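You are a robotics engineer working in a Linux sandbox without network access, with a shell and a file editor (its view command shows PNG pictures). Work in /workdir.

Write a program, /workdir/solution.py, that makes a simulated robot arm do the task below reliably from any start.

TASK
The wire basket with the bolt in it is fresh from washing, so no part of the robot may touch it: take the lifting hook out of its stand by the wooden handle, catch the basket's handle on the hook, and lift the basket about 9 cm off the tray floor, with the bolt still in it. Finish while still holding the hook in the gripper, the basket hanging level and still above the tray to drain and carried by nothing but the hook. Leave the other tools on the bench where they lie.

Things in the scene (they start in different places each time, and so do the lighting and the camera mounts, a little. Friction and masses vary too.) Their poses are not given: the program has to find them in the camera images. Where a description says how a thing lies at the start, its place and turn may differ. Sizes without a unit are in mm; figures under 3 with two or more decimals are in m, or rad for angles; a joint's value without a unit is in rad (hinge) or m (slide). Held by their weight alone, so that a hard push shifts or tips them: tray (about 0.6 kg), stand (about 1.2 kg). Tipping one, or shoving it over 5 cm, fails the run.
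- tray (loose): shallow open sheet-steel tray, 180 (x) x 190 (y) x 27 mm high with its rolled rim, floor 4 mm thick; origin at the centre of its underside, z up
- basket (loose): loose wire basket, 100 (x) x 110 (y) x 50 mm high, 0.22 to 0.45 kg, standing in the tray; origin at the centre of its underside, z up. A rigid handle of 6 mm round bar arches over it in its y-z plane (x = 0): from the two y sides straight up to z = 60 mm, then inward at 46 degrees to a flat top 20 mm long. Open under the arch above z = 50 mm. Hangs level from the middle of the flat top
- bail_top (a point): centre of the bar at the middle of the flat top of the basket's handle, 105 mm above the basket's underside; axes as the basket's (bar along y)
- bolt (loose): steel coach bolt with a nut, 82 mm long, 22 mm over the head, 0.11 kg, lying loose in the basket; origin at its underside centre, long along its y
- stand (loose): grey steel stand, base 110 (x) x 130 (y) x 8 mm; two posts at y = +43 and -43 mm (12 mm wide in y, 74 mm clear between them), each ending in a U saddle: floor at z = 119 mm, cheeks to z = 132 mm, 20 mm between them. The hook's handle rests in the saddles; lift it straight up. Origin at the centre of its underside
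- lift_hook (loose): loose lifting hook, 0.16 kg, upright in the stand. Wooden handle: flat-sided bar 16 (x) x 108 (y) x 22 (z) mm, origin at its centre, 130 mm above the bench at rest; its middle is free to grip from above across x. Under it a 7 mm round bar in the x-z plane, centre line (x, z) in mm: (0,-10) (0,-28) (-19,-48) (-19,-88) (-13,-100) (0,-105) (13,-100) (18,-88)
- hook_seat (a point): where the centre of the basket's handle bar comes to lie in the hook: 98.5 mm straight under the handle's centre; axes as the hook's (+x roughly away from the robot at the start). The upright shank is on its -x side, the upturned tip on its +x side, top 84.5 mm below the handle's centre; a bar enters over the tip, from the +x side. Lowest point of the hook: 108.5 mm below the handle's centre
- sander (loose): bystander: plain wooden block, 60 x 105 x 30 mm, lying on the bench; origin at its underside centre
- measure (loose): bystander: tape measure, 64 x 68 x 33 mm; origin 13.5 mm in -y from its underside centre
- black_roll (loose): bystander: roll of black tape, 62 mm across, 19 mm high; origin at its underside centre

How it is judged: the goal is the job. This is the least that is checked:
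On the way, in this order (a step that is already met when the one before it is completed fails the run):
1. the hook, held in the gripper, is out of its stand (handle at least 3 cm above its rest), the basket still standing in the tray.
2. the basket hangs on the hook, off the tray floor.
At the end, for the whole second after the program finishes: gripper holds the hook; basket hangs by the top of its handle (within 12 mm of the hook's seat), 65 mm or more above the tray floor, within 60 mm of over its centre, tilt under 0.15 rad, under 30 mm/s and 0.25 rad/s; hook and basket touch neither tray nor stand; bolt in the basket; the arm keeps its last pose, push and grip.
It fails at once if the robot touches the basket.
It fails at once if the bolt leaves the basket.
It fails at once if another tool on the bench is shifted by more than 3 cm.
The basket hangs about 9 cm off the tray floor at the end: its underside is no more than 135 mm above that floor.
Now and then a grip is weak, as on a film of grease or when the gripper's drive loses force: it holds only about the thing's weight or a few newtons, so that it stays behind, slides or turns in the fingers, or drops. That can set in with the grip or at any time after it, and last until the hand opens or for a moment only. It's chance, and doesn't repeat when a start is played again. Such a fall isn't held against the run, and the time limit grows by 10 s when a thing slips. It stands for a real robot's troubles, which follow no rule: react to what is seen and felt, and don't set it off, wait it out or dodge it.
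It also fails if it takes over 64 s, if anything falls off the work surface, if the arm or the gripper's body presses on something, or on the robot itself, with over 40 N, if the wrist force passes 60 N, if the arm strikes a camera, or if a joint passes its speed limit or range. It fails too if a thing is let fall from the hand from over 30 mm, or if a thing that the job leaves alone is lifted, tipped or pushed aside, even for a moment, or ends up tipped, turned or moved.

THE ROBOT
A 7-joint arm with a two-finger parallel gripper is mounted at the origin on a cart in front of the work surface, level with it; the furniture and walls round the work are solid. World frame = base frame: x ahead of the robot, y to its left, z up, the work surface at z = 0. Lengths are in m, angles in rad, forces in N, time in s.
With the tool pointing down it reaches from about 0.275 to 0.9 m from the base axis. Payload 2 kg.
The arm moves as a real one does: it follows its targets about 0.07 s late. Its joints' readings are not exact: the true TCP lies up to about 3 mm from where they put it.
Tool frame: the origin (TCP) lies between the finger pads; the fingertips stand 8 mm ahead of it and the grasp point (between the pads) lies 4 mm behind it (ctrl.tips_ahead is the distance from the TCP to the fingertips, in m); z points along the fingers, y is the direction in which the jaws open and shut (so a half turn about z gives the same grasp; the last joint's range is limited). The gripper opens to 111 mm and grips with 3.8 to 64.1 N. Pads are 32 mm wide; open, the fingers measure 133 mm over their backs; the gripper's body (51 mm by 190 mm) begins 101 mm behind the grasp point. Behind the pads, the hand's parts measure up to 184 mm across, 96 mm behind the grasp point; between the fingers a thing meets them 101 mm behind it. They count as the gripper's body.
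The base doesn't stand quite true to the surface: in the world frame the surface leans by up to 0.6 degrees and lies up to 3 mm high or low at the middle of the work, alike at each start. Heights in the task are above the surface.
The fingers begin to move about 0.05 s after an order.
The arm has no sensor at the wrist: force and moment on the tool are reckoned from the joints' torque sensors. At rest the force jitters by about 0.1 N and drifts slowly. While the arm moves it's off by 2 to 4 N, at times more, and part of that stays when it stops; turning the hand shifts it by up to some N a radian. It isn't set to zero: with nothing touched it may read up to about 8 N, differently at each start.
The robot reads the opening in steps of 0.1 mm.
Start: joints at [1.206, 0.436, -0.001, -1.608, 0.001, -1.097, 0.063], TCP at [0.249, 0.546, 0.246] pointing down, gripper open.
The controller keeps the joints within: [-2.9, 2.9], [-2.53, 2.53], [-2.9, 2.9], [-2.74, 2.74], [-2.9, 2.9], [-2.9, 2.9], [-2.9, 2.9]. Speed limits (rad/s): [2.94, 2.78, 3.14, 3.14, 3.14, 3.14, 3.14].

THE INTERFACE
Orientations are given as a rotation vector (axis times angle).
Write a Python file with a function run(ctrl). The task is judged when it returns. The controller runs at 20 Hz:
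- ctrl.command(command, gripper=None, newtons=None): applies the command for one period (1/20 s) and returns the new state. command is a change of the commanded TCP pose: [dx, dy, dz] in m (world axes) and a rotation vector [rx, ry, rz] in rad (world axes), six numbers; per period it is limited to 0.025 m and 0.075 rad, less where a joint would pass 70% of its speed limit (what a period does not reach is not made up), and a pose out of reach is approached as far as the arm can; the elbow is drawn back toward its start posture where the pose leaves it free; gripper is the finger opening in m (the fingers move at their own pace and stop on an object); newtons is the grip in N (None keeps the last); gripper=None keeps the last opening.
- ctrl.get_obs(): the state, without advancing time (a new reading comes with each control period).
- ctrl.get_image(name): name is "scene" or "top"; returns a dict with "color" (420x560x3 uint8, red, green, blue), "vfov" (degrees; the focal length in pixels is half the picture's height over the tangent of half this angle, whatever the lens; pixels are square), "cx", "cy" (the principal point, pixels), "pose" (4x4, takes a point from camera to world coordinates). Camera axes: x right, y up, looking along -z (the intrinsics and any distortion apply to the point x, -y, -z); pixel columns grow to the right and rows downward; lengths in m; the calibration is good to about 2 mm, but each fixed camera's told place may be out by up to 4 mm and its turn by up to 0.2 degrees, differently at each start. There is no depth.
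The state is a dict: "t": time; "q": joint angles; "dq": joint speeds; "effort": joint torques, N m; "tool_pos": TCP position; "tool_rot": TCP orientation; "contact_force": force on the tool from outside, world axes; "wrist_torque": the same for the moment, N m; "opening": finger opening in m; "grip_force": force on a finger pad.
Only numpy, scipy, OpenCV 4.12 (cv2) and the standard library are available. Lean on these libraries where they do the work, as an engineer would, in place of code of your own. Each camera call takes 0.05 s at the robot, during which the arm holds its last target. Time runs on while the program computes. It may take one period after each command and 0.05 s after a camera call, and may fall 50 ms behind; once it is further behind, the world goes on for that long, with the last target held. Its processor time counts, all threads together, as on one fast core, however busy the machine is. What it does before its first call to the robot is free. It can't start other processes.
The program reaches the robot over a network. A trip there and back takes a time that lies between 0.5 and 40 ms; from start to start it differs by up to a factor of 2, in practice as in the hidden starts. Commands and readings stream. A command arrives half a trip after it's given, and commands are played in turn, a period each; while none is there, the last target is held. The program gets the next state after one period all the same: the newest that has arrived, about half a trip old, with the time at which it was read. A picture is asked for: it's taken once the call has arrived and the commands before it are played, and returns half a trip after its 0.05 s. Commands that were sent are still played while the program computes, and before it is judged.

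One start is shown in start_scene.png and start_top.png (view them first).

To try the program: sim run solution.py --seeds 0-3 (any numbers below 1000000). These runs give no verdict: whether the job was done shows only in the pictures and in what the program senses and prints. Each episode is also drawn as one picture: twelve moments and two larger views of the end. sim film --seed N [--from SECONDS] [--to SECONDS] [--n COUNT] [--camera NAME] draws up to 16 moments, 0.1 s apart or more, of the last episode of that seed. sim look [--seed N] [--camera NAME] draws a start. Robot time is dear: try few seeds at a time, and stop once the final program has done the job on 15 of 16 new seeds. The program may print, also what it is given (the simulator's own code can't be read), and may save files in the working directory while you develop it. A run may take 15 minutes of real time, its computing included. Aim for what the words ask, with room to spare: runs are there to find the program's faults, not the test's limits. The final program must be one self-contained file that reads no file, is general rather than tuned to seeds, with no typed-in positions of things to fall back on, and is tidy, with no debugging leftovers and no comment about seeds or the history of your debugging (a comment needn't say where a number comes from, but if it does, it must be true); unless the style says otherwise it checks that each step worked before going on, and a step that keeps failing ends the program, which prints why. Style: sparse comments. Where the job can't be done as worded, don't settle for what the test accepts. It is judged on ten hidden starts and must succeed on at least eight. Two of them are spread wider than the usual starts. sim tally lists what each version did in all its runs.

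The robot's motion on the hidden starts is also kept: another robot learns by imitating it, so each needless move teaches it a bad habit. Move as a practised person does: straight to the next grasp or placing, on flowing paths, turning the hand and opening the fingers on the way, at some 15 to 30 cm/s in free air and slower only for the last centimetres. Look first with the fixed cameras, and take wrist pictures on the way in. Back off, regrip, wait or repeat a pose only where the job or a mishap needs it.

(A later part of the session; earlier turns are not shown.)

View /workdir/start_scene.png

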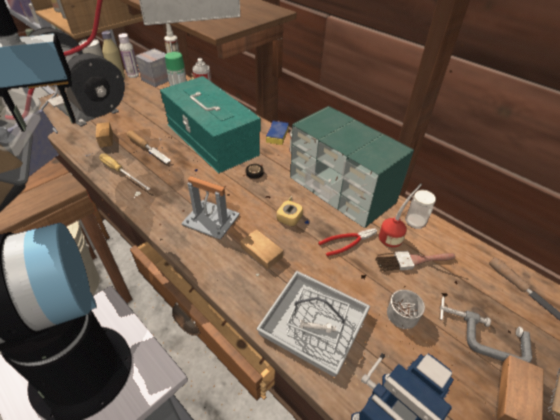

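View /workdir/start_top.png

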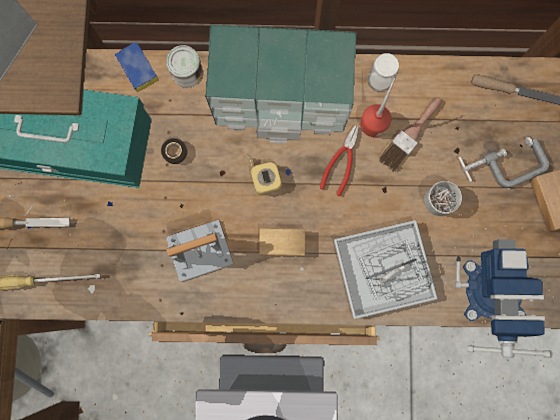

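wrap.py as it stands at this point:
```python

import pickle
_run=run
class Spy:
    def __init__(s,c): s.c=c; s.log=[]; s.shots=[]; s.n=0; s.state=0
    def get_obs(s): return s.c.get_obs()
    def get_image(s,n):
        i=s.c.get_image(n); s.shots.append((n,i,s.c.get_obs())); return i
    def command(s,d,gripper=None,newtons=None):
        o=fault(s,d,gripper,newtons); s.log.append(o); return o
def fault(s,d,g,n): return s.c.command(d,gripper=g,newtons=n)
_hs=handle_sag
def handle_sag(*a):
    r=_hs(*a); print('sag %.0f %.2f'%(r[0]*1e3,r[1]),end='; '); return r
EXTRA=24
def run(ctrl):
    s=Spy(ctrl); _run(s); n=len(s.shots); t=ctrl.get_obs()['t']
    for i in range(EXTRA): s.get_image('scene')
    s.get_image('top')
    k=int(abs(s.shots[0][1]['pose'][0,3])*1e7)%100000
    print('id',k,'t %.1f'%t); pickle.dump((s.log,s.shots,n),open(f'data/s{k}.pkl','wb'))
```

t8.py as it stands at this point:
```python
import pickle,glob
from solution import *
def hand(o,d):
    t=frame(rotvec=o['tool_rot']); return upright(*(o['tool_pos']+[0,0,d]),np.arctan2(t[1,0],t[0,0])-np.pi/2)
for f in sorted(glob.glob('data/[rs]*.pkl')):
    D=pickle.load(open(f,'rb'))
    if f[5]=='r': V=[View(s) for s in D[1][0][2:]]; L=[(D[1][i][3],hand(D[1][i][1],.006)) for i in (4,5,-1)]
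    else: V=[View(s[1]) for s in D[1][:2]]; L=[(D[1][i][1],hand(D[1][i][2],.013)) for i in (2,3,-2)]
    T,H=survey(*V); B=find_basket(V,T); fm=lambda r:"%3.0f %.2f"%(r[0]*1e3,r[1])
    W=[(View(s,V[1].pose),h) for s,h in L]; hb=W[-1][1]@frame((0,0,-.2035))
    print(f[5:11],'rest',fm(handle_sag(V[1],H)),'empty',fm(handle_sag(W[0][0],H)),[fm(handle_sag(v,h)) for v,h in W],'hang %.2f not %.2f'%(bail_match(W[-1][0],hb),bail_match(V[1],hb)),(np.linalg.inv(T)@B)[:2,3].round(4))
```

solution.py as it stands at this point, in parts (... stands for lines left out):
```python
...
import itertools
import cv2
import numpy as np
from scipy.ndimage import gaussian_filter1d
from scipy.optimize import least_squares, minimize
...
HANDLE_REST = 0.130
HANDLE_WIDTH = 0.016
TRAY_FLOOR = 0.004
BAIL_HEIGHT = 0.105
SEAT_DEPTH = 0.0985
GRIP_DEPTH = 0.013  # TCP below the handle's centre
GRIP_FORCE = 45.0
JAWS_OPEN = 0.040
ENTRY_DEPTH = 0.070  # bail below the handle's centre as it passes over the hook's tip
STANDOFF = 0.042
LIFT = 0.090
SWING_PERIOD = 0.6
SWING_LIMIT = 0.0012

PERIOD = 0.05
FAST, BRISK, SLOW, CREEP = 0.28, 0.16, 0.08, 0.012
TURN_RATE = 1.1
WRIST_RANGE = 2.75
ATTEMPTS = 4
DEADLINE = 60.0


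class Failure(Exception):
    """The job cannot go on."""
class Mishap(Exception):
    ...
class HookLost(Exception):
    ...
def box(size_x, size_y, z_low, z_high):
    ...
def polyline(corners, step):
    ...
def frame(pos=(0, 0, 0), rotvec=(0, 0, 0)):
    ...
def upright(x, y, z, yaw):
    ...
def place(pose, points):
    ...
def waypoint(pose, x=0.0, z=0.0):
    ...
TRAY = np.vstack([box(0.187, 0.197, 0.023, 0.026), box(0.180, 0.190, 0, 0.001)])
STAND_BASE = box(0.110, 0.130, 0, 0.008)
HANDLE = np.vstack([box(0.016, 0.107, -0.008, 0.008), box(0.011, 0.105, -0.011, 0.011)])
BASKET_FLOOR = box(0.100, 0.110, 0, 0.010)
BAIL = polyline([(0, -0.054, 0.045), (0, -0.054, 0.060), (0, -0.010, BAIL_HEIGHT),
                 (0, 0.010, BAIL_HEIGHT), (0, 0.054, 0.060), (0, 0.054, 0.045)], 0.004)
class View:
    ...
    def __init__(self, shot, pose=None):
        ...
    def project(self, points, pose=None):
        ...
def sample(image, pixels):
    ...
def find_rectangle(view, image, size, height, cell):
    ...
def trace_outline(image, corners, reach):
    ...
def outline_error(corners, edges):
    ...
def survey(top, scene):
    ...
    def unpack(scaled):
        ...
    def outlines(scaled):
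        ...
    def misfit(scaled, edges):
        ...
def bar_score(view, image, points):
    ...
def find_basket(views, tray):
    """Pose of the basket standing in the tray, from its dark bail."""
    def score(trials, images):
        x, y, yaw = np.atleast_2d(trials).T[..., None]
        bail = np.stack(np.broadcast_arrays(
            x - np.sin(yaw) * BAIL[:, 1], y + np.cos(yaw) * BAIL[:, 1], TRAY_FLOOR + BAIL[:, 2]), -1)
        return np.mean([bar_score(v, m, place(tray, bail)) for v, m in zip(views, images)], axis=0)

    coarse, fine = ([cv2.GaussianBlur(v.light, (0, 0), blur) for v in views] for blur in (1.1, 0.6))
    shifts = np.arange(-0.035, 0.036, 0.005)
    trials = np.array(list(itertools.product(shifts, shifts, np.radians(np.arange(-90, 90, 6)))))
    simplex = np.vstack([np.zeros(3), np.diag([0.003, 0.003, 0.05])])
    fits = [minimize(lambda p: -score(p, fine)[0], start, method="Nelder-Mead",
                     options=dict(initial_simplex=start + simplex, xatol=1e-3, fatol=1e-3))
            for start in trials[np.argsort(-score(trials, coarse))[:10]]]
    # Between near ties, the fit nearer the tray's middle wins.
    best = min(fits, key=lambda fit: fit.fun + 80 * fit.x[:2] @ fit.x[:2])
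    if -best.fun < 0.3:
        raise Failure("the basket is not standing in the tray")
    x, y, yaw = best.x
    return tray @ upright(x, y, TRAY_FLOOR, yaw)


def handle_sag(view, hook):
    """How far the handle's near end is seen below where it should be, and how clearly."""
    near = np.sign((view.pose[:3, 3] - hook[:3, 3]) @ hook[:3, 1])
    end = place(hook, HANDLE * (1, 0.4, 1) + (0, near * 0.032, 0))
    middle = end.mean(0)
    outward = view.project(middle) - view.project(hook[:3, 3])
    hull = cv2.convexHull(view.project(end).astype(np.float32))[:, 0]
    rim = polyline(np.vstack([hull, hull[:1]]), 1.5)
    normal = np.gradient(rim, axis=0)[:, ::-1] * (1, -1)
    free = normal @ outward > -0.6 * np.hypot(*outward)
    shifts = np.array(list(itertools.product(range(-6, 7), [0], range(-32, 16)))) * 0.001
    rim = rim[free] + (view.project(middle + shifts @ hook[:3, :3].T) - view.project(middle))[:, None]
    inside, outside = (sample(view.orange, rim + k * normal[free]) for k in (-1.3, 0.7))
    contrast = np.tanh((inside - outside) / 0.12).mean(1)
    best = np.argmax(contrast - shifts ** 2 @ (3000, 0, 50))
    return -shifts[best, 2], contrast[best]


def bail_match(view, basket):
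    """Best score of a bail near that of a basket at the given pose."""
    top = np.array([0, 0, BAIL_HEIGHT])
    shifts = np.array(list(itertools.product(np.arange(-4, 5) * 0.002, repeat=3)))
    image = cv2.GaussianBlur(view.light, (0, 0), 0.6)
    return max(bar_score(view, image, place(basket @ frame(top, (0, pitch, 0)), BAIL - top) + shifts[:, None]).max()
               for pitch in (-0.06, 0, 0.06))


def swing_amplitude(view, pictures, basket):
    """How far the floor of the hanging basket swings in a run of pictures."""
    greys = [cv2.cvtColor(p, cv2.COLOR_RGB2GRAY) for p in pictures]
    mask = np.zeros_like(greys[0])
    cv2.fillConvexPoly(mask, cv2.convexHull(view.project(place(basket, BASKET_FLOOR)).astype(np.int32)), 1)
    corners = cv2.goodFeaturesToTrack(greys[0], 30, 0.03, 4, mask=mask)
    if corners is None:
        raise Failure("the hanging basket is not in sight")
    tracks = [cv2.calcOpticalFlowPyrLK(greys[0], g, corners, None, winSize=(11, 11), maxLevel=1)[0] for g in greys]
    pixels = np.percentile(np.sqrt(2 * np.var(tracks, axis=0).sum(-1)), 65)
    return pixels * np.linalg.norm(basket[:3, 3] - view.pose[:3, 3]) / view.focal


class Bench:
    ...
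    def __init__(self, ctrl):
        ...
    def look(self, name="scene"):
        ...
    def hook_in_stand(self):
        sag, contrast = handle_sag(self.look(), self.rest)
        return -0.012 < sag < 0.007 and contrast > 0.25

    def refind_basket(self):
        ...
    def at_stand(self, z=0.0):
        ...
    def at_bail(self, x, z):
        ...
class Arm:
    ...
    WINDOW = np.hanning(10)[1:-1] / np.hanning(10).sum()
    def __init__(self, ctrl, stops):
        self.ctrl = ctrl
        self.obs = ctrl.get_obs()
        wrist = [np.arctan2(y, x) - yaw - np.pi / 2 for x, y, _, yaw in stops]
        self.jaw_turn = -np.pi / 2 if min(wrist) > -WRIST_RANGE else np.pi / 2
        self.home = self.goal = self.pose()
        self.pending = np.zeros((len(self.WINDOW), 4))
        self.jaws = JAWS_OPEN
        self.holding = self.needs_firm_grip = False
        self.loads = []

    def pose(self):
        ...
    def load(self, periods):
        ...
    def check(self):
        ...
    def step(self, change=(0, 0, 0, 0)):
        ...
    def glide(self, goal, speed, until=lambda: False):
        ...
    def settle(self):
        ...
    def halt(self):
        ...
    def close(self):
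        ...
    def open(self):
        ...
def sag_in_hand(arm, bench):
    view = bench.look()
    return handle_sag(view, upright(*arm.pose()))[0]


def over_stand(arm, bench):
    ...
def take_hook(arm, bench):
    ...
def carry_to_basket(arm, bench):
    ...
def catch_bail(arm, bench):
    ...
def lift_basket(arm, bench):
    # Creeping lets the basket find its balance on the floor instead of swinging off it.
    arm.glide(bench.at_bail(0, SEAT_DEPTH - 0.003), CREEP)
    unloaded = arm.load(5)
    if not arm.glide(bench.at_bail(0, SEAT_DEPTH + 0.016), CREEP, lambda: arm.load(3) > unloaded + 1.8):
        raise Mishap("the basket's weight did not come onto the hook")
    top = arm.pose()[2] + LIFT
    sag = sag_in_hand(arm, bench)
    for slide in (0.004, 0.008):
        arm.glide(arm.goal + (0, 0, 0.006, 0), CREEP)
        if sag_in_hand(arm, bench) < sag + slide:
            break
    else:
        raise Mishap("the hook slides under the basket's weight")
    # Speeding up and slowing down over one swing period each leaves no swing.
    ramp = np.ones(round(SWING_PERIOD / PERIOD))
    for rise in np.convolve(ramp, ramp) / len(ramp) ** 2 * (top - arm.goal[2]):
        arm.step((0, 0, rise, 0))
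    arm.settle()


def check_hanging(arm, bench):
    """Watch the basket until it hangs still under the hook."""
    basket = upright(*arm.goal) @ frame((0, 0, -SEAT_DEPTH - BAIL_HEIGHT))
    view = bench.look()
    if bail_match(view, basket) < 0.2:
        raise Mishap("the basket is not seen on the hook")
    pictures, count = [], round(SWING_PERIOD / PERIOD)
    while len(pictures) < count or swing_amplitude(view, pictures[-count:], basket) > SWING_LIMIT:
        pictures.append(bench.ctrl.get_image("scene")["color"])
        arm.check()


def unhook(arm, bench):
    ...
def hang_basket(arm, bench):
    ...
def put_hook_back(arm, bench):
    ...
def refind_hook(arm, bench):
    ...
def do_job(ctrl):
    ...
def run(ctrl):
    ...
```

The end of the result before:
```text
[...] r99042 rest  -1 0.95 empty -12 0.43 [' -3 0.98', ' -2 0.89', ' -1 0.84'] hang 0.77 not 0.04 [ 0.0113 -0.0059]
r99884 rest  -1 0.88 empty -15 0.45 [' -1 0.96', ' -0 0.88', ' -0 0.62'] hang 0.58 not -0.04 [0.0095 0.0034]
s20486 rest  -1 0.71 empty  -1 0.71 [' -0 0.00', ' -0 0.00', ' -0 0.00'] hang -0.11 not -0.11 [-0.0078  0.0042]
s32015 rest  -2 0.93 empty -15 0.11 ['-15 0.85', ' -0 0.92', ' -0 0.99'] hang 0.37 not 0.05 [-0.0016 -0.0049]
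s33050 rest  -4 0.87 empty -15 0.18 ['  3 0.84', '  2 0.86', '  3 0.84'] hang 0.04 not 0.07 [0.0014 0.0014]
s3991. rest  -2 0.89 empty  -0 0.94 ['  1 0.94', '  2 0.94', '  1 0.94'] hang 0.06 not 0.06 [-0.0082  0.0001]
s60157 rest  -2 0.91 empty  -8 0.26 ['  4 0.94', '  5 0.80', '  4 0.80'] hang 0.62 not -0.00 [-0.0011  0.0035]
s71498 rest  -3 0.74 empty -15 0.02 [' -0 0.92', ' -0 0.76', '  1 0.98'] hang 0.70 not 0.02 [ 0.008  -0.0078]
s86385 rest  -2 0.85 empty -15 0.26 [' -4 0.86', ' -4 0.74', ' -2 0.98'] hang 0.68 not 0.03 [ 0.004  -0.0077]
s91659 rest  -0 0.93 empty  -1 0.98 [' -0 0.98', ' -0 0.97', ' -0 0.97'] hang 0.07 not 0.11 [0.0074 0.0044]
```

```bash
cd /workdir; python3 - <<'E'
s=open('solution.py').read()
def rep(a,b):
    global s
    assert a in s,a
    s=s.replace(a,b)
s=s[:s.index("def bail_match")]+s[s.index("def swing_amplitude"):]
rep("-0.012 < sag < 0.007 and contrast > 0.25","-0.009 < sag < 0.006 and contrast > 0.55")
rep("    return handle_sag(view, upright(*arm.pose()))[0]","    return max(handle_sag(view, upright(*arm.pose()))[0], -0.003)")
rep('''    if bail_match(view, basket) < 0.2:
        raise Mishap("the basket is not seen on the hook")
''','''    if handle_sag(view, upright(*arm.goal))[0] > 0.016:
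        raise Mishap("the hook has slid in the fingers")
''')
rep('''        arm.step((0, 0, rise, 0))
    arm.settle()
''','''        arm.step((0, 0, rise, 0))
    if arm.load(8) < unloaded + 1.2:
        raise Mishap("the basket's weight is no longer on the hook")
    arm.settle()
''')
open('solution.py','w').write(s)
E
cat >> wrap.py <<'E'
_sw=swing_amplitude; SW=[]
def swing_amplitude(*a):
    r=_sw(*a); SW.append(r)
    if len(SW)%10==1: print('swing %.2f'%(r*1e3),end='; ')
    return r
E
cat > ev.py <<'E'
import pickle,sys,re
from solution import *
np.set_printoptions(linewidth=220,suppress=True,legacy='1.25')
RIM=polyline([(-.049,-.054,.049),(-.049,.054,.049),(.049,.054,.049),(.049,-.054,.049),(-.049,-.054,.049)],.005)
tiles=[]
for k in re.findall(r'id (\d+)',open(sys.argv[1]).read()):
    log,S,n=pickle.load(open(f'data/s{k}.pkl','rb'))
    V=[View(s[1]) for s in S[:2]]; T,H=survey(*V)
    v=View(S[-2][1],V[1].pose); o=S[-2][2]; t=frame(rotvec=o['tool_rot']); P=upright(*(o['tool_pos']+[0,0,GRIP_DEPTH-SEAT_DEPTH-BAIL_HEIGHT]),np.arctan2(t[1,0],t[0,0])-np.pi/2)
    sw=swing_amplitude(v,[s[1]['color'] for s in S[n:n+23]],P)
    im=cv2.GaussianBlur(v.light,(0,0),.7); bl=-cv2.GaussianBlur(np.log(S[-2][1]['color'][...,2].astype('f')+10),(0,0),.7)
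    F=lambda p:P@frame(p[:3]/1e3+[0,0,.105],p[3:]/100)@frame((0,0,-.105))
    f=lambda p:-bar_score(v,im,place(F(p),BAIL))-bar_score(v,bl,place(F(p),RIM))+.002*p[:3]@p[:3]+.0003*p[3:]@p[3:]
    r=min((minimize(f,x,method='Nelder-Mead',options=dict(initial_simplex=x+np.vstack([np.zeros(6),2*np.eye(6)]),xatol=.1,fatol=1e-3)) for x in np.random.randn(25,6)*[2,2,2,5,4,5]),key=lambda r:r.fun)
    g=np.array([o['grip_force'] for o in log]); L=-np.array([o['contact_force'][2] for o in log])
    print(k,'swing mm %.2f'%(sw*1e3),'off',r.x[:3].round(1),'rpy',(r.x[3:]/100).round(2),'tilt %.2f'%(np.hypot(*r.x[3:5])/100),'height %.0f'%((F(r.x)[2,3]-T[2,3]-.004)*1e3),'fit %.2f'%-r.fun,'open',o['opening'],'grip %.0f'%o['grip_force'])
    c=v.project(P[:3,3]+[0,0,.09]); tile=cv2.resize(cv2.getRectSubPix(S[-2][1]['color'],(130,130),tuple(c)),None,fx=3.5,fy=3.5,interpolation=cv2.INTER_CUBIC)
    for C in (BAIL,RIM):
        for q in ((v.project(place(F(r.x),C[::2]))-c)*3.5+227).astype(int): cv2.circle(tile,tuple(map(int,q)),1,(255,0,0),-1)
    cv2.putText(tile,k,(5,20),0,.7,(255,255,0),2); tiles.append(tile)
while len(tiles)%4: tiles.append(tiles[0]*0)
cv2.imwrite('a.png',np.vstack([np.hstack(tiles[i:i+4]) for i in range(0,len(tiles),4)])[...,::-1])
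E
cat solution.py wrap.py > dev2.py; (sim run dev2.py --seeds 22; sim run dev2.py --seeds 24-26;  sim run dev2.py --seeds 28-31) | grep -v 'drawn\|printed' | tee o.txt; python3 ev.py o.txt
```

View /workdir/a.png

```text
seed 22: ran (13.41 s, 0.35 s of it while the program computed)
  peaks (forces smoothed over 0.04 s; joint_speed as a share of its limit): {'wrist_N': 6.52, 'joint_speed': 0.36}
    sag 2 0.86; sag 5 0.59; sag 8 0.40; sag 3 0.51; swing 1.64; swing 1.25; The basket hangs still on the hook.
    id 33050 t 10.8
1 run
seed 24: ran (13.27 s, 0.45 s of it while the program computed)
  peaks (forces smoothed over 0.04 s; joint_speed as a share of its limit): {'wrist_N': 6.27, 'joint_speed': 0.32}
    sag 4 0.65; sag 7 0.39; sag 6 0.39; sag 4 0.47; swing 0.75; The basket hangs still on the hook.
    id 91659 t 10.6
seed 25: ran (14.72 s, 0.35 s of it while the program computed)
  peaks (forces smoothed over 0.04 s; joint_speed as a share of its limit): {'wrist_N': 6.16, 'joint_speed': 0.33}
    sag -1 0.83; sag -1 0.79; sag -0 0.80; sag -0 0.99; swing 0.57; The basket hangs still on the hook.
    id 20486 t 12.1
seed 26: ran (13.83 s, 0.36 s of it while the program computed)
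  peaks (forces smoothed over 0.04 s; joint_speed as a share of its limit): {'wrist_N': 5.83, 'joint_speed': 0.29}
    sag -0 0.86; sag 2 0.58; sag 1 0.59; sag 2 0.97; swing 0.87; The basket hangs still on the hook.
    id 3991 t 11.2
3 run
seed 28: ran (13.88 s, 0.46 s of it while the program computed)
  peaks (forces smoothed over 0.04 s; joint_speed as a share of its limit): {'wrist_N': 7.47, 'joint_speed': 0.35}
    sag -12 0.83; sag -11 0.79; sag -11 0.79; sag -0 0.90; swing 0.48; The basket hangs still on the hook.
    id 22113 t 11.2
seed 29: ran (14.47 s, 0.38 s of it while the program computed)
  peaks (forces smoothed over 0.04 s; joint_speed as a share of its limit): {'wrist_N': 5.85, 'joint_speed': 0.33}
    sag -2 0.82; sag -0 0.79; sag 1 0.82; sag -0 0.98; swing 0.48; The basket hangs still on the hook.
    id 84273 t 11.8
seed 30: ran (15.27 s, 0.34 s of it while the program computed)
  peaks (forces smoothed over 0.04 s; joint_speed as a share of its limit): {'wrist_N': 5.96, 'joint_speed': 0.27}
    sag -0 0.93; sag 2 0.80; sag 3 0.79; sag 3 0.99; swing 1.61; swing 1.51; The basket hangs still on the hook.
    id 72917 t 12.7
seed 31: ran (13.88 s, 0.42 s of it while the program computed)
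  peaks (forces smoothed over 0.04 s; joint_speed as a share of its limit): {'wrist_N': 6.76, 'joint_speed': 0.3}
    sag -1 0.86; sag 1 0.51; sag 12 0.34; sag -14 0.27; sag -1 0.55; swing 1.02; The basket hangs still on the hook.
    id 97958 t 11.3
4 run
33050 swing mm 0.74 off [-4.1 -0.4 -2.8] rpy [ 0.02 -0.01  0.  ] tilt 0.02 height 86 fit 0.82 open 0.015738 grip 45
91659 swing mm 0.59 off [-4.7  0.8 -1.5] rpy [ 0.04 -0.04  0.02] tilt 0.06 height 88 fit 1.06 open 0.015738 grip 45
20486 swing mm 0.45 off [-2.7  1.8  0.5] rpy [-0.06  0.    0.01] tilt 0.06 height 90 fit 1.00 open 0.015738 grip 45
3991 swing mm 0.57 off [-2.2  0.1 -2.7] rpy [ 0.03 -0.    0.01] tilt 0.03 height 88 fit 0.84 open 0.015738 grip 45
22113 swing mm 0.27 off [-1.1  0.4 -0. ] rpy [-0.07 -0.04 -0.04] tilt 0.08 height 90 fit 0.80 open 0.015738 grip 45
84273 swing mm 0.20 off [-1.  -0.7 -1.4] rpy [-0.03 -0.03 -0.01] tilt 0.04 height 89 fit 0.50 open 0.015738 grip 45
72917 swing mm 0.66 off [-1.9  0.1 -1.6] rpy [-0.03 -0.03 -0.01] tilt 0.04 height 89 fit 1.15 open 0.015738 grip 45
97958 swing mm 0.80 off [-1.5 -0.7 -0. ] rpy [ 0.01 -0.03  0.01] tilt 0.04 height 90 fit 0.91 open 0.015738 grip 45
```

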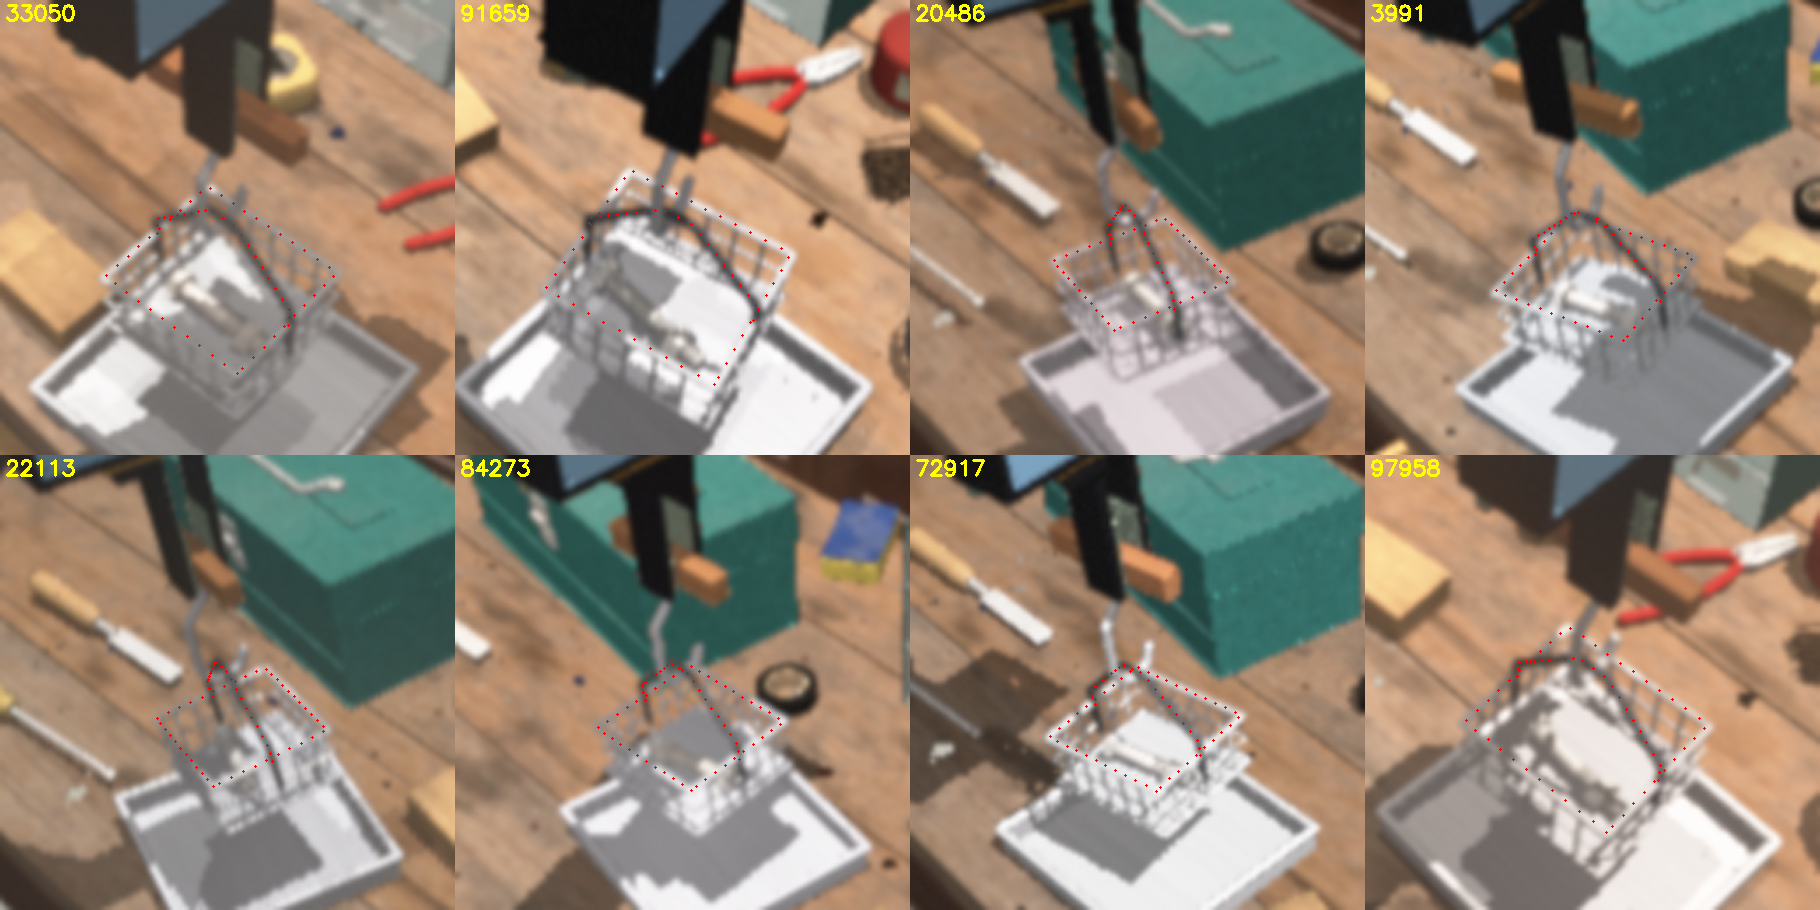

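```bash
cd /workdir; cat > t9.py <<'E'
import pickle,glob,sys
from solution import *
def hand(o,d):
    t=frame(rotvec=o['tool_rot']); return upright(*(o['tool_pos']+[0,0,d]),np.arctan2(t[1,0],t[0,0])-np.pi/2)
for f in sorted(glob.glob('data/[rs]*.pkl')):
    D=pickle.load(open(f,'rb'))
    if f[5]=='r': V=[View(s) for s in D[1][0][2:]]; L=[(D[1][i][3],hand(D[1][i][1],.006)) for i in (3,4,5,-1)]
    else: V=[View(s[1]) for s in D[1][:2]]; L=[(D[1][i][1],hand(D[1][i][2],.013)) for i in (2,3,4,-2)]
    T,H=survey(*V); fm=lambda r:"%3.0f %.2f"%(r[0]*1e3,r[1])
    W=[(View(s,V[1].pose),h) for s,h in L]
    print(f[5:11],'rest',fm(handle_sag(V[1],H)),'empty',fm(handle_sag(W[0][0],H)),[fm(handle_sag(v,h)) for v,h in W],[round(1e3*handle_sag(v,h@frame((0,0,.018)))[0]) for v,h in W])
E
python3 - <<'E'
s=open('solution.py').read()
a="    contrast = np.tanh((inside - outside) / 0.12).mean(1)\n"
assert a in s
s=s.replace(a,"""    edge = abs(sample(view.light, rim - normal[free]) - sample(view.light, rim + normal[free]))
    contrast = np.tanh((inside - outside + inside * np.minimum(edge, 0.5)) / 0.15).mean(1)
""")
open('solution.py','w').write(s)
E
python3 t9.py
cat > flt.py <<'E'
MODES={83049:'grip',5678:'transit',49664:'creep',4703:'air',16497:'behind',99042:'grease',61920:'hover',85692:'flip'}
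_Bench=Bench
class Bench(_Bench):
    def __init__(s,c):
        super().__init__(c); c.b=s
        c.mode=MODES[int(abs(c.shots[0][1]['pose'][0,3])*1e7)%100000]; print('MODE',c.mode)
        if c.mode=='flip': globals()['WRIST_RANGE']=0
def _obs(s):
    o=s.c.get_obs()
    if s.state==1 and s.mode in('grease','behind'): o=dict(o,grip_force=45.)
    return o
Spy.get_obs=_obs
def fault(s,d,g,n):
    o=s.c.get_obs(); p=o['tool_pos']+[0,0,GRIP_DEPTH]
    s.n=s.n+1 if o['grip_force']>1 else 0
    b=p-s.b.at_bail(0,0)[:3]; at=np.hypot(*b[:2])<.004
    if s.state==0 and s.n and dict(grip=s.n>3,behind=s.n>2,transit=s.n>28,creep=at and b[2]>.09,air=at and b[2]>.15,grease=at,hover=np.hypot(*b[:2])<.05 and b[2]<.1,flip=False)[s.mode]: s.state=1
    if s.state==1 and g>0: s.state=2
    if s.state==1:
        n=3.8
        if s.mode=='behind' and p[2]<.165: g=.0185
        if s.mode=='grease' and b[2]>.098: g=0
    return s.c.command(d,gripper=g,newtons=n)
E
cat solution.py wrap.py flt.py > dev3.py; (sim run dev3.py --seeds 0-3; sim run dev3.py --seeds 12-15) | grep -v 'printed' | tee o.txt; python3 ev.py o.txt
```

View /workdir/a.png

```text
r16497 rest -12 0.97 empty -15 0.47 [' -0 0.99', ' -5 0.99', ' -3 0.99', ' -1 0.91'] [17, 10, 15, 15]
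r4703. rest  -2 0.98 empty -10 0.53 [' -1 0.99', ' -4 0.95', ' -3 0.92', ' -2 0.84'] [16, 12, 14, 16]
r486.p rest  -4 0.98 empty -11 0.58 [' -1 0.96', ' -2 0.99', ' -2 0.98', ' -0 0.88'] [17, 15, 16, 16]
r49351 rest  -3 0.95 empty -10 0.60 ['  1 0.94', ' -4 0.98', ' -0 0.95', ' -0 0.92'] [19, 13, 17, 18]
r49664 rest  -2 0.96 empty -15 0.19 ['  1 0.89', ' -2 0.96', ' -3 0.97', ' -2 0.99'] [19, 15, 15, 15]
r5678. rest  -1 1.00 empty -15 0.50 ['  2 0.95', '  1 0.95', '  1 0.92', '  3 0.84'] [17, 17, 18, 20]
r61920 rest  -4 0.85 empty -14 0.13 [' -0 0.88', '  1 0.96', ' -0 0.94', '  2 0.86'] [18, 18, 17, 20]
r79791 rest  -2 0.95 empty   2 0.16 ['  2 0.90', ' -0 0.95', '  3 0.95', '  2 1.00'] [20, 17, 20, 17]
r83049 rest  -3 0.82 empty   6 0.07 ['  1 0.72', ' -2 0.89', ' -2 0.95', ' -4 0.98'] [19, 15, 15, 14]
r85692 rest  -6 0.93 empty  -9 0.23 ['  4 0.91', ' -1 0.94', ' -0 0.94', ' -0 1.00'] [21, 4, 17, 17]
r99042 rest  -2 0.99 empty -15 0.44 [' -0 1.00', ' -3 0.99', ' -2 0.96', ' -1 0.88'] [15, 14, 16, 16]
r99884 rest  -2 0.95 empty -14 0.50 [' -0 1.00', ' -1 0.97', ' -0 0.95', '  1 0.76'] [16, 16, 16, 17]
s20486 rest  -2 0.87 empty  25 0.11 [' -0 0.88', '  1 0.91', '  2 0.91', '  1 0.99'] [17, 17, 18, 17]
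s22113 rest  -2 0.85 empty  22 0.04 ['-13 0.91', '-14 0.89', '-14 0.90', '  1 0.92'] [3, 4, 5, 17]
s32015 rest  -2 0.98 empty -15 0.27 ['-15 0.94', '-15 0.95', ' -0 1.00', ' -0 1.00'] [0, 2, 16, 16]
s33050 rest  -5 0.93 empty -15 0.27 ['  2 0.84', '  3 0.70', '  3 0.64', '  4 0.71'] [20, 21, 21, 22]
s3991. rest  -3 0.97 empty -15 0.22 [' -0 0.89', '  3 0.74', '  1 0.77', '  2 0.99'] [17, 20, 19, 19]
s60157 rest  -3 0.96 empty -10 0.28 ['  4 0.94', '  6 0.88', '  5 0.86', '  6 0.85'] [22, 23, 23, 22]
s71498 rest  -2 0.84 empty -15 0.08 [' -1 0.96', '  1 0.91', ' -0 0.99', '  1 0.99'] [16, 18, 16, 16]
s72917 rest  -2 0.98 empty -15 0.25 ['  1 0.98', '  2 0.89', '  2 0.88', '  3 1.00'] [18, 19, 20, 20]
s84273 rest  -2 0.97 empty -15 0.17 [' -3 0.91', '  1 0.87', '  2 0.89', ' -0 0.99'] [15, 17, 18, 17]
s86385 rest  -2 0.93 empty -15 0.28 [' -4 0.94', '-15 0.89', ' -3 0.99', ' -3 0.99'] [14, 3, 14, 14]
s91659 rest  -1 0.98 empty -15 0.18 ['  4 0.65', '  7 0.58', '  7 0.58', '  5 0.61'] [22, 23, 24, 23]
s97958 rest  -3 0.95 empty -15 0.41 [' -1 0.85', '  3 0.67', '  3 0.55', ' -1 0.79'] [16, 19, 21, 16]
seed 0: ran (15.25 s, 0.42 s of it while the program computed)
  peaks (forces smoothed over 0.04 s; joint_speed as a share of its limit): {'wrist_N': 6.71, 'joint_speed': 0.35}
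    MODE grip
    Putting the hook back: the grip is weak.
    sag -1 0.89; sag -1 0.98; sag -0 0.98; sag -3 0.98; swing 0.71; The basket hangs still on the hook.
    id 83049 t 12.6
seed 1: ran (18.72 s, 0.41 s of it while the program computed)
  peaks (forces smoothed over 0.04 s; joint_speed as a share of its limit): {'wrist_N': 7.43, 'joint_speed': 0.29}
    MODE transit
    Putting the hook back: the grip is weak.
    sag -0 0.96; sag 2 0.88; sag 2 0.90; sag 3 0.84; swing 1.16; The basket hangs still on the hook.
    id 5678 t 16.1
seed 2: ran (25.24 s, 0.54 s of it while the program computed)
  peaks (forces smoothed over 0.04 s; joint_speed as a share of its limit): {'wrist_N': 5.48, 'joint_speed': 0.24}
    MODE creep
    sag -2 0.97; sag -0 0.99; Putting the hook back: the grip is weak.
    sag -1 0.97; sag -0 0.99; sag -1 1.00; sag -2 0.99; swing 0.53; The basket hangs still on the hook.
    id 49664 t 22.6
seed 3: ran (27.07 s, 0.53 s of it while the program computed)
  peaks (forces smoothed over 0.04 s; joint_speed as a share of its limit): {'wrist_N': 6.84, 'joint_speed': 0.27}
    MODE air
    sag -2 0.96; sag -2 0.90; sag -2 0.89; sag -2 0.85; Putting the hook back: the grip is weak.
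    sag -1 0.95; sag -2 0.91; sag -0 0.90; sag -2 0.86; swing 0.79; The basket hangs still on the hook.
    id 4703 t 24.4
seed 0 drawn, picture: /workdir/pics/film_50_0.png
seed 1 drawn, picture: /workdir/pics/film_50_1.png
seed 2 drawn, picture: /workdir/pics/film_50_2.png
seed 3 drawn, picture: /workdir/pics/film_50_3.png
4 run
seed 12: ran (9.22 s, 0.71 s of it while the program computed)
  peaks (forces smoothed over 0.04 s; joint_speed as a share of its limit): {'wrist_N': 1.82, 'joint_speed': 0.21}
    MODE behind
    Looking for the hook: it slipped out of the fingers.
    sag -12 0.98; MODE behind
    sag -12 0.97; Stopped: the hook has fallen where it cannot be gripped upright.
    id 16497 t 6.6
seed 13: ran (13.41 s, 0.32 s of it while the program computed)
  peaks (forces smoothed over 0.04 s; joint_speed as a share of its limit): {'wrist_N': 5.52, 'joint_speed': 0.22}
    MODE grease
    sag -2 0.99; sag -0 0.93; sag 2 0.89; sag -0 0.88; swing 0.89; The basket hangs still on the hook.
    id 99042 t 10.8
seed 14: ran (21.64 s, 0.39 s of it while the program computed)
  peaks (forces smoothed over 0.04 s; joint_speed as a share of its limit): {'wrist_N': 5.31, 'joint_speed': 0.26}
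    MODE hover
    Putting the hook back: the grip is weak.
    sag -0 0.96; sag 3 0.89; sag 4 0.91; sag 4 0.86; swing 0.51; The basket hangs still on the hook.
    id 61920 t 19.0
seed 15: ran (14.66 s, 0.34 s of it while the program computed)
  peaks (forces smoothed over 0.04 s; joint_speed as a share of its limit): {'wrist_N': 7.05, 'joint_speed': 0.25}
    MODE flip
    sag -2 0.94; sag -15 0.96; sag -14 0.97; sag -2 1.00; swing 0.74; The basket hangs still on the hook.
    id 85692 t 12.0
seed 12 drawn, picture: /workdir/pics/film_54_12.png
seed 13 drawn, picture: /workdir/pics/film_54_13.png
seed 14 drawn, picture: /workdir/pics/film_54_14.png
seed 15 drawn, picture: /workdir/pics/film_54_15.png
4 run
83049 swing mm 0.47 off [1.1 0.8 1.5] rpy [-0.03 -0.04  0.01] tilt 0.06 height 92 fit 0.35 open 0.015738 grip 45
5678 swing mm 0.92 off [-3.   0.4 -1.4] rpy [0.01 0.   0.01] tilt 0.01 height 88 fit 0.94 open 0.015738 grip 45
49664 swing mm 0.42 off [-2.3  3.1  3.2] rpy [-0.05 -0.02 -0.  ] tilt 0.05 height 94 fit 0.45 open 0.015738 grip 45
4703 swing mm 0.60 off [-2.3  0.5 -0.7] rpy [-0.01 -0.01 -0.01] tilt 0.02 height 89 fit 0.79 open 0.015738 grip 45
16497 swing mm 0.12 off [-3.5  0.   1.6] rpy [0.02 0.1  0.12] tilt 0.11 height 54 fit -0.04 open 0.040015999999999996 grip 0
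99042 swing mm 0.50 off [-2.8  0.3 -0.7] rpy [-0.01 -0.02 -0.01] tilt 0.02 height 89 fit 1.04 open 0.015982 grip 4
61920 swing mm 0.11 off [-3.1 -0.2 -1.7] rpy [0.01 0.03 0.01] tilt 0.03 height 89 fit 0.76 open 0.015738 grip 45
85692 swing mm 0.28 off [-0.7 -0.4  0.6] rpy [ 0.02 -0.    0.  ] tilt 0.02 height 91 fit 1.02 open 0.015738 grip 45
```

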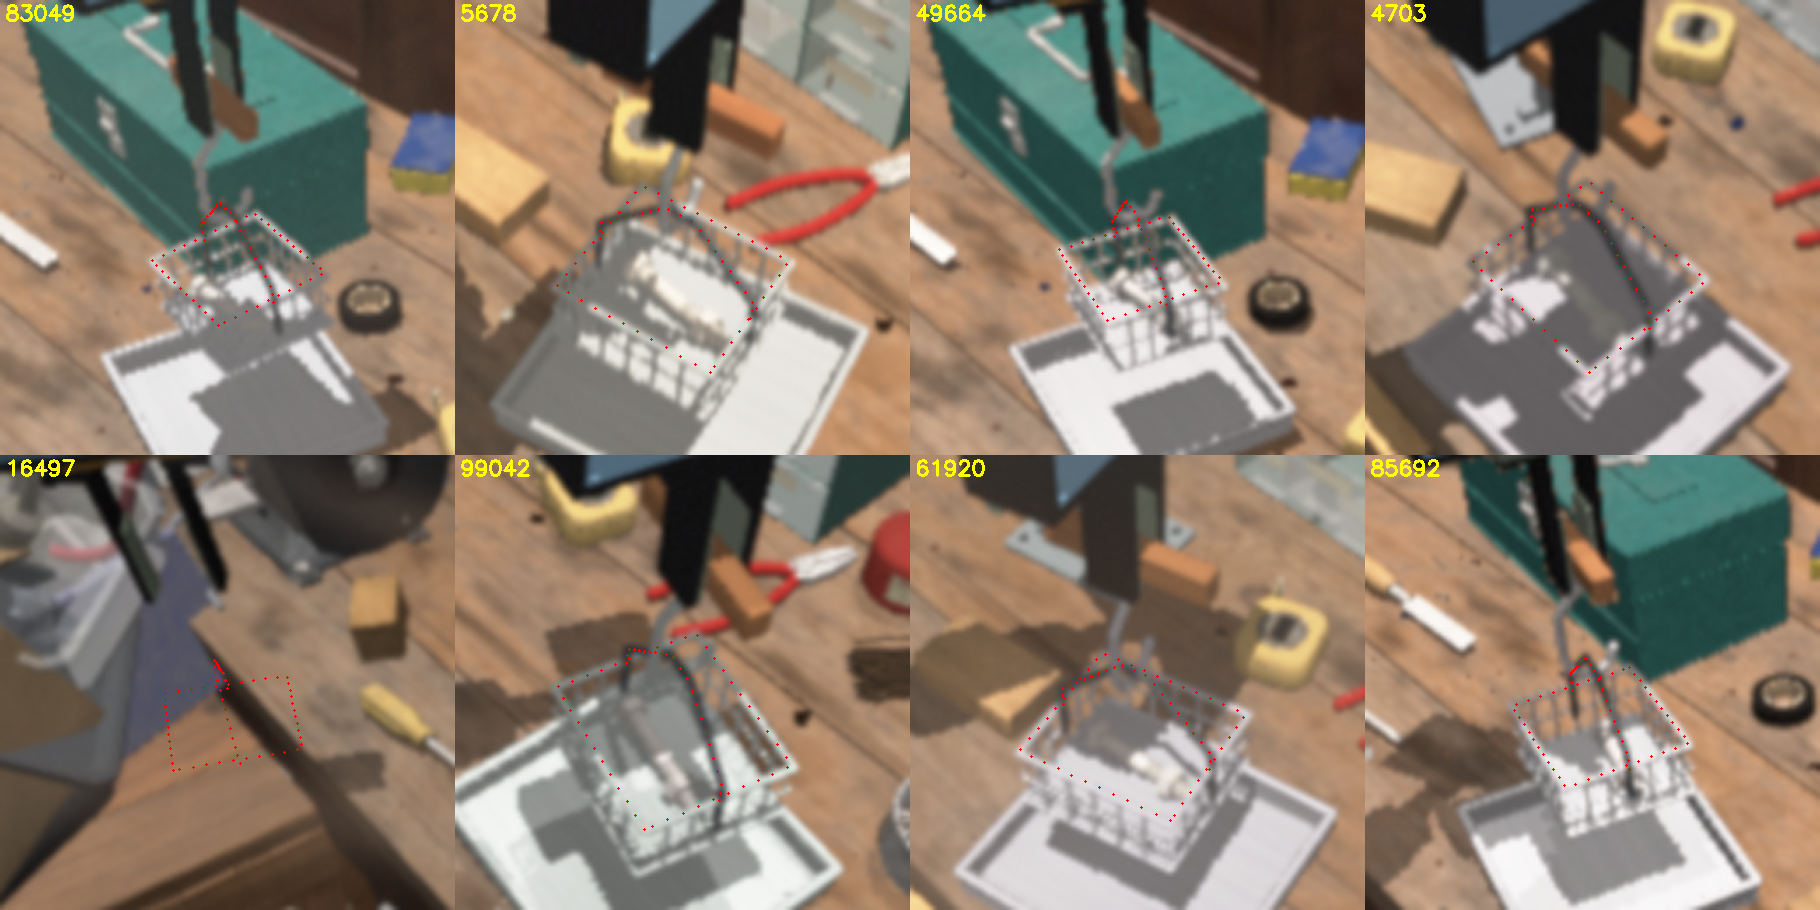

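```bash
cd /workdir; python3 - <<'E'
s=open('solution.py').read()
def rep(a,b):
    global s
    assert a in s,a
    s=s.replace(a,b)
a=s.index("    outward = view.project(middle)"); b=s.index("    best = np.argmax(contrast")
s=s[:a]+'''    outward = view.project(middle) - view.project(hook[:3, 3])
    hull = cv2.convexHull(view.project(end).astype(np.float32))[:, 0]
    rim = polyline(np.vstack([hull, hull[:1]]), 1.5)
    normal = np.gradient(rim, axis=0)[:, ::-1] * (1, -1)
    # The free end counts most, the side that runs into the fingers not at all.
    weights = np.maximum(normal @ outward / np.hypot(*outward) + 0.6, 0)
    shifts = np.array(list(itertools.product(range(-6, 7), [0], range(-32, 7)))) * 0.001
    rim = rim + (view.project(middle + shifts @ hook[:3, :3].T) - view.project(middle))[:, None]
    inside, outside = (sample(view.orange, rim + k * normal) for k in (-1.3, 0.7))
    edge = np.minimum(abs(sample(view.light, rim - normal) - sample(view.light, rim + normal)), 0.5)
    contrast = np.average(np.tanh((inside - outside + inside * edge) / 0.15), axis=1, weights=weights)
'''+s[b:]
rep("-0.009 < sag < 0.006 and contrast > 0.55","sag < 0.005 and contrast > 0.62")
open('solution.py','w').write(s)
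E
python3 t9.py; cat solution.py wrap.py flt.py > dev3.py; sim run dev3.py --seeds 12
```

```text
r16497 rest  -2 0.94 empty  -6 0.27 [' -0 0.98', ' -5 0.98', ' -4 0.99', ' -2 0.92'] [17, 10, 14, 15]
r4703. rest  -3 0.98 empty  -6 0.51 [' -1 0.99', ' -6 0.97', ' -3 0.95', ' -3 0.85'] [16, 12, 14, 14]
r486.p rest  -4 0.99 empty  -6 0.49 [' -1 0.97', ' -2 0.99', '  1 0.96', ' -2 0.88'] [16, 15, 16, 16]
r49351 rest  -4 0.96 empty  -6 0.51 ['  1 0.93', ' -4 0.96', ' -0 0.95', ' -0 0.91'] [18, 12, 17, 17]
r49664 rest  -2 0.96 empty  -6 0.05 ['  1 0.87', ' -2 0.94', ' -3 0.95', ' -2 0.99'] [19, 15, 15, 15]
r5678. rest  -1 1.00 empty  -6 0.28 ['  1 0.94', ' -1 0.96', ' -0 0.91', '  2 0.83'] [19, 17, 17, 18]
r61920 rest  -4 0.88 empty   1 0.01 [' -0 0.82', ' -2 0.96', ' -1 0.94', '  2 0.80'] [17, 16, 16, 19]
r79791 rest  -2 0.94 empty  -6 0.04 ['  2 0.88', ' -0 0.95', '  3 0.96', '  2 1.00'] [19, 18, 20, 18]
r83049 rest  -1 0.81 empty  -2 -0.08 ['  1 0.71', ' -2 0.90', ' -2 0.91', ' -3 0.98'] [18, 16, 15, 14]
r85692 rest  -2 0.91 empty  -6 0.03 ['  4 0.90', '  3 0.93', ' -0 0.92', '  1 1.00'] [20, 21, 18, 17]
r99042 rest  -2 0.99 empty  -6 0.30 [' -0 1.00', ' -3 0.98', ' -2 0.96', ' -2 0.90'] [15, 14, 15, 16]
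r99884 rest  -2 0.97 empty  -6 0.32 [' -0 1.00', ' -1 0.97', ' -0 0.95', ' -0 0.74'] [16, 16, 16, 17]
s16497 rest  -2 0.94 empty  -3 0.94 [' -0 0.00', ' 30 0.30', ' -4 0.00', ' -5 0.00'] [0, 29, 2, 1]
s20486 rest  -1 0.84 empty  32 0.03 ['  1 0.87', '  1 0.88', '  2 0.90', ' -0 1.00'] [17, 19, 19, 17]
s22113 rest  -2 0.83 empty  23 -0.23 ['  6 0.76', '  1 0.79', '  5 0.74', ' -0 0.91'] [3, 3, 3, 18]
s32015 rest  -2 0.99 empty  32 -0.01 [' -0 0.72', ' -1 0.87', ' -0 1.00', ' -0 1.00'] [0, 0, 17, 16]
s33050 rest  -4 0.92 empty  -6 0.03 ['  2 0.82', '  3 0.64', '  3 0.62', '  3 0.68'] [18, 20, 19, 20]
s3991. rest  -2 0.98 empty  32 -0.00 [' -1 0.93', '  2 0.75', ' -0 0.78', '  2 0.98'] [17, 18, 18, 19]
s4703. rest  -3 0.98 empty  -0 0.00 [' -2 0.96', ' -4 0.91', ' -4 0.92', ' -2 0.87'] [14, 14, 13, 15]
s49664 rest  -2 0.96 empty  -6 0.04 [' -2 0.97', ' -0 0.99', ' 16 0.07', ' -2 0.99'] [15, 16, 0, 14]
s5678. rest  -1 1.00 empty  -6 0.27 [' -0 0.94', '  2 0.86', '  2 0.88', '  2 0.82'] [17, 18, 18, 19]
s60157 rest  -3 0.97 empty  -6 0.15 ['  3 0.97', '  4 0.90', '  4 0.90', '  4 0.89'] [21, 21, 21, 21]
s61920 rest  -4 0.88 empty  -0 0.00 [' -2 0.95', '  2 0.90', '  3 0.91', '  4 0.81'] [15, 19, 20, 21]
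s71498 rest  -1 0.82 empty   1 -0.11 [' -1 0.96', '  1 0.89', ' -0 1.00', '  1 0.99'] [17, 19, 16, 17]
s72917 rest  -2 0.98 empty  -6 -0.01 [' -0 0.98', '  2 0.89', '  2 0.88', '  3 1.00'] [17, 19, 19, 19]
s83049 rest  -1 0.81 empty  -2 -0.11 [' -1 0.90', ' -1 0.98', ' -1 0.98', ' -3 0.99'] [16, 16, 16, 14]
s84273 rest  -2 0.97 empty  31 -0.01 [' -3 0.92', '  1 0.83', '  1 0.87', ' -0 1.00'] [15, 5, 18, 17]
s85692 rest  -2 0.91 empty  -6 0.02 [' -2 0.92', ' -1 0.91', ' -1 0.93', ' -1 1.00'] [3, 2, 3, 16]
s86385 rest  -1 0.96 empty  -6 0.17 [' -4 0.94', ' -2 0.83', ' -3 1.00', ' -3 1.00'] [14, 2, 14, 15]
s91659 rest  -1 0.99 empty  -6 0.03 ['  6 0.41', '  7 0.37', '  8 0.36', '  5 0.41'] [22, 24, 25, 23]
s97958 rest  -3 0.95 empty  -6 0.14 [' -2 0.86', '  3 0.59', '  3 0.51', ' -1 0.80'] [15, 20, 21, 16]
s99042 rest  -2 0.99 empty  -6 0.42 [' -3 0.99', ' -2 0.92', ' -1 0.88', ' -1 0.90'] [13, 16, 17, 16]
seed 12: ran (16.1 s, 0.36 s of it while the program computed)
  peaks (forces smoothed over 0.04 s; joint_speed as a share of its limit): {'wrist_N': 5.75, 'joint_speed': 0.21}
  printed:
    MODE behind
    Looking for the hook: it slipped out of the fingers.
    sag -2 0.95; sag -5 0.98; sag -0 0.94; sag -2 0.94; sag -3 0.92; swing 0.31; The basket hangs still on the hook.
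    id 16497 t 13.5
seed 12 drawn, picture: /workdir/pics/film_55_12.png
1 run
```

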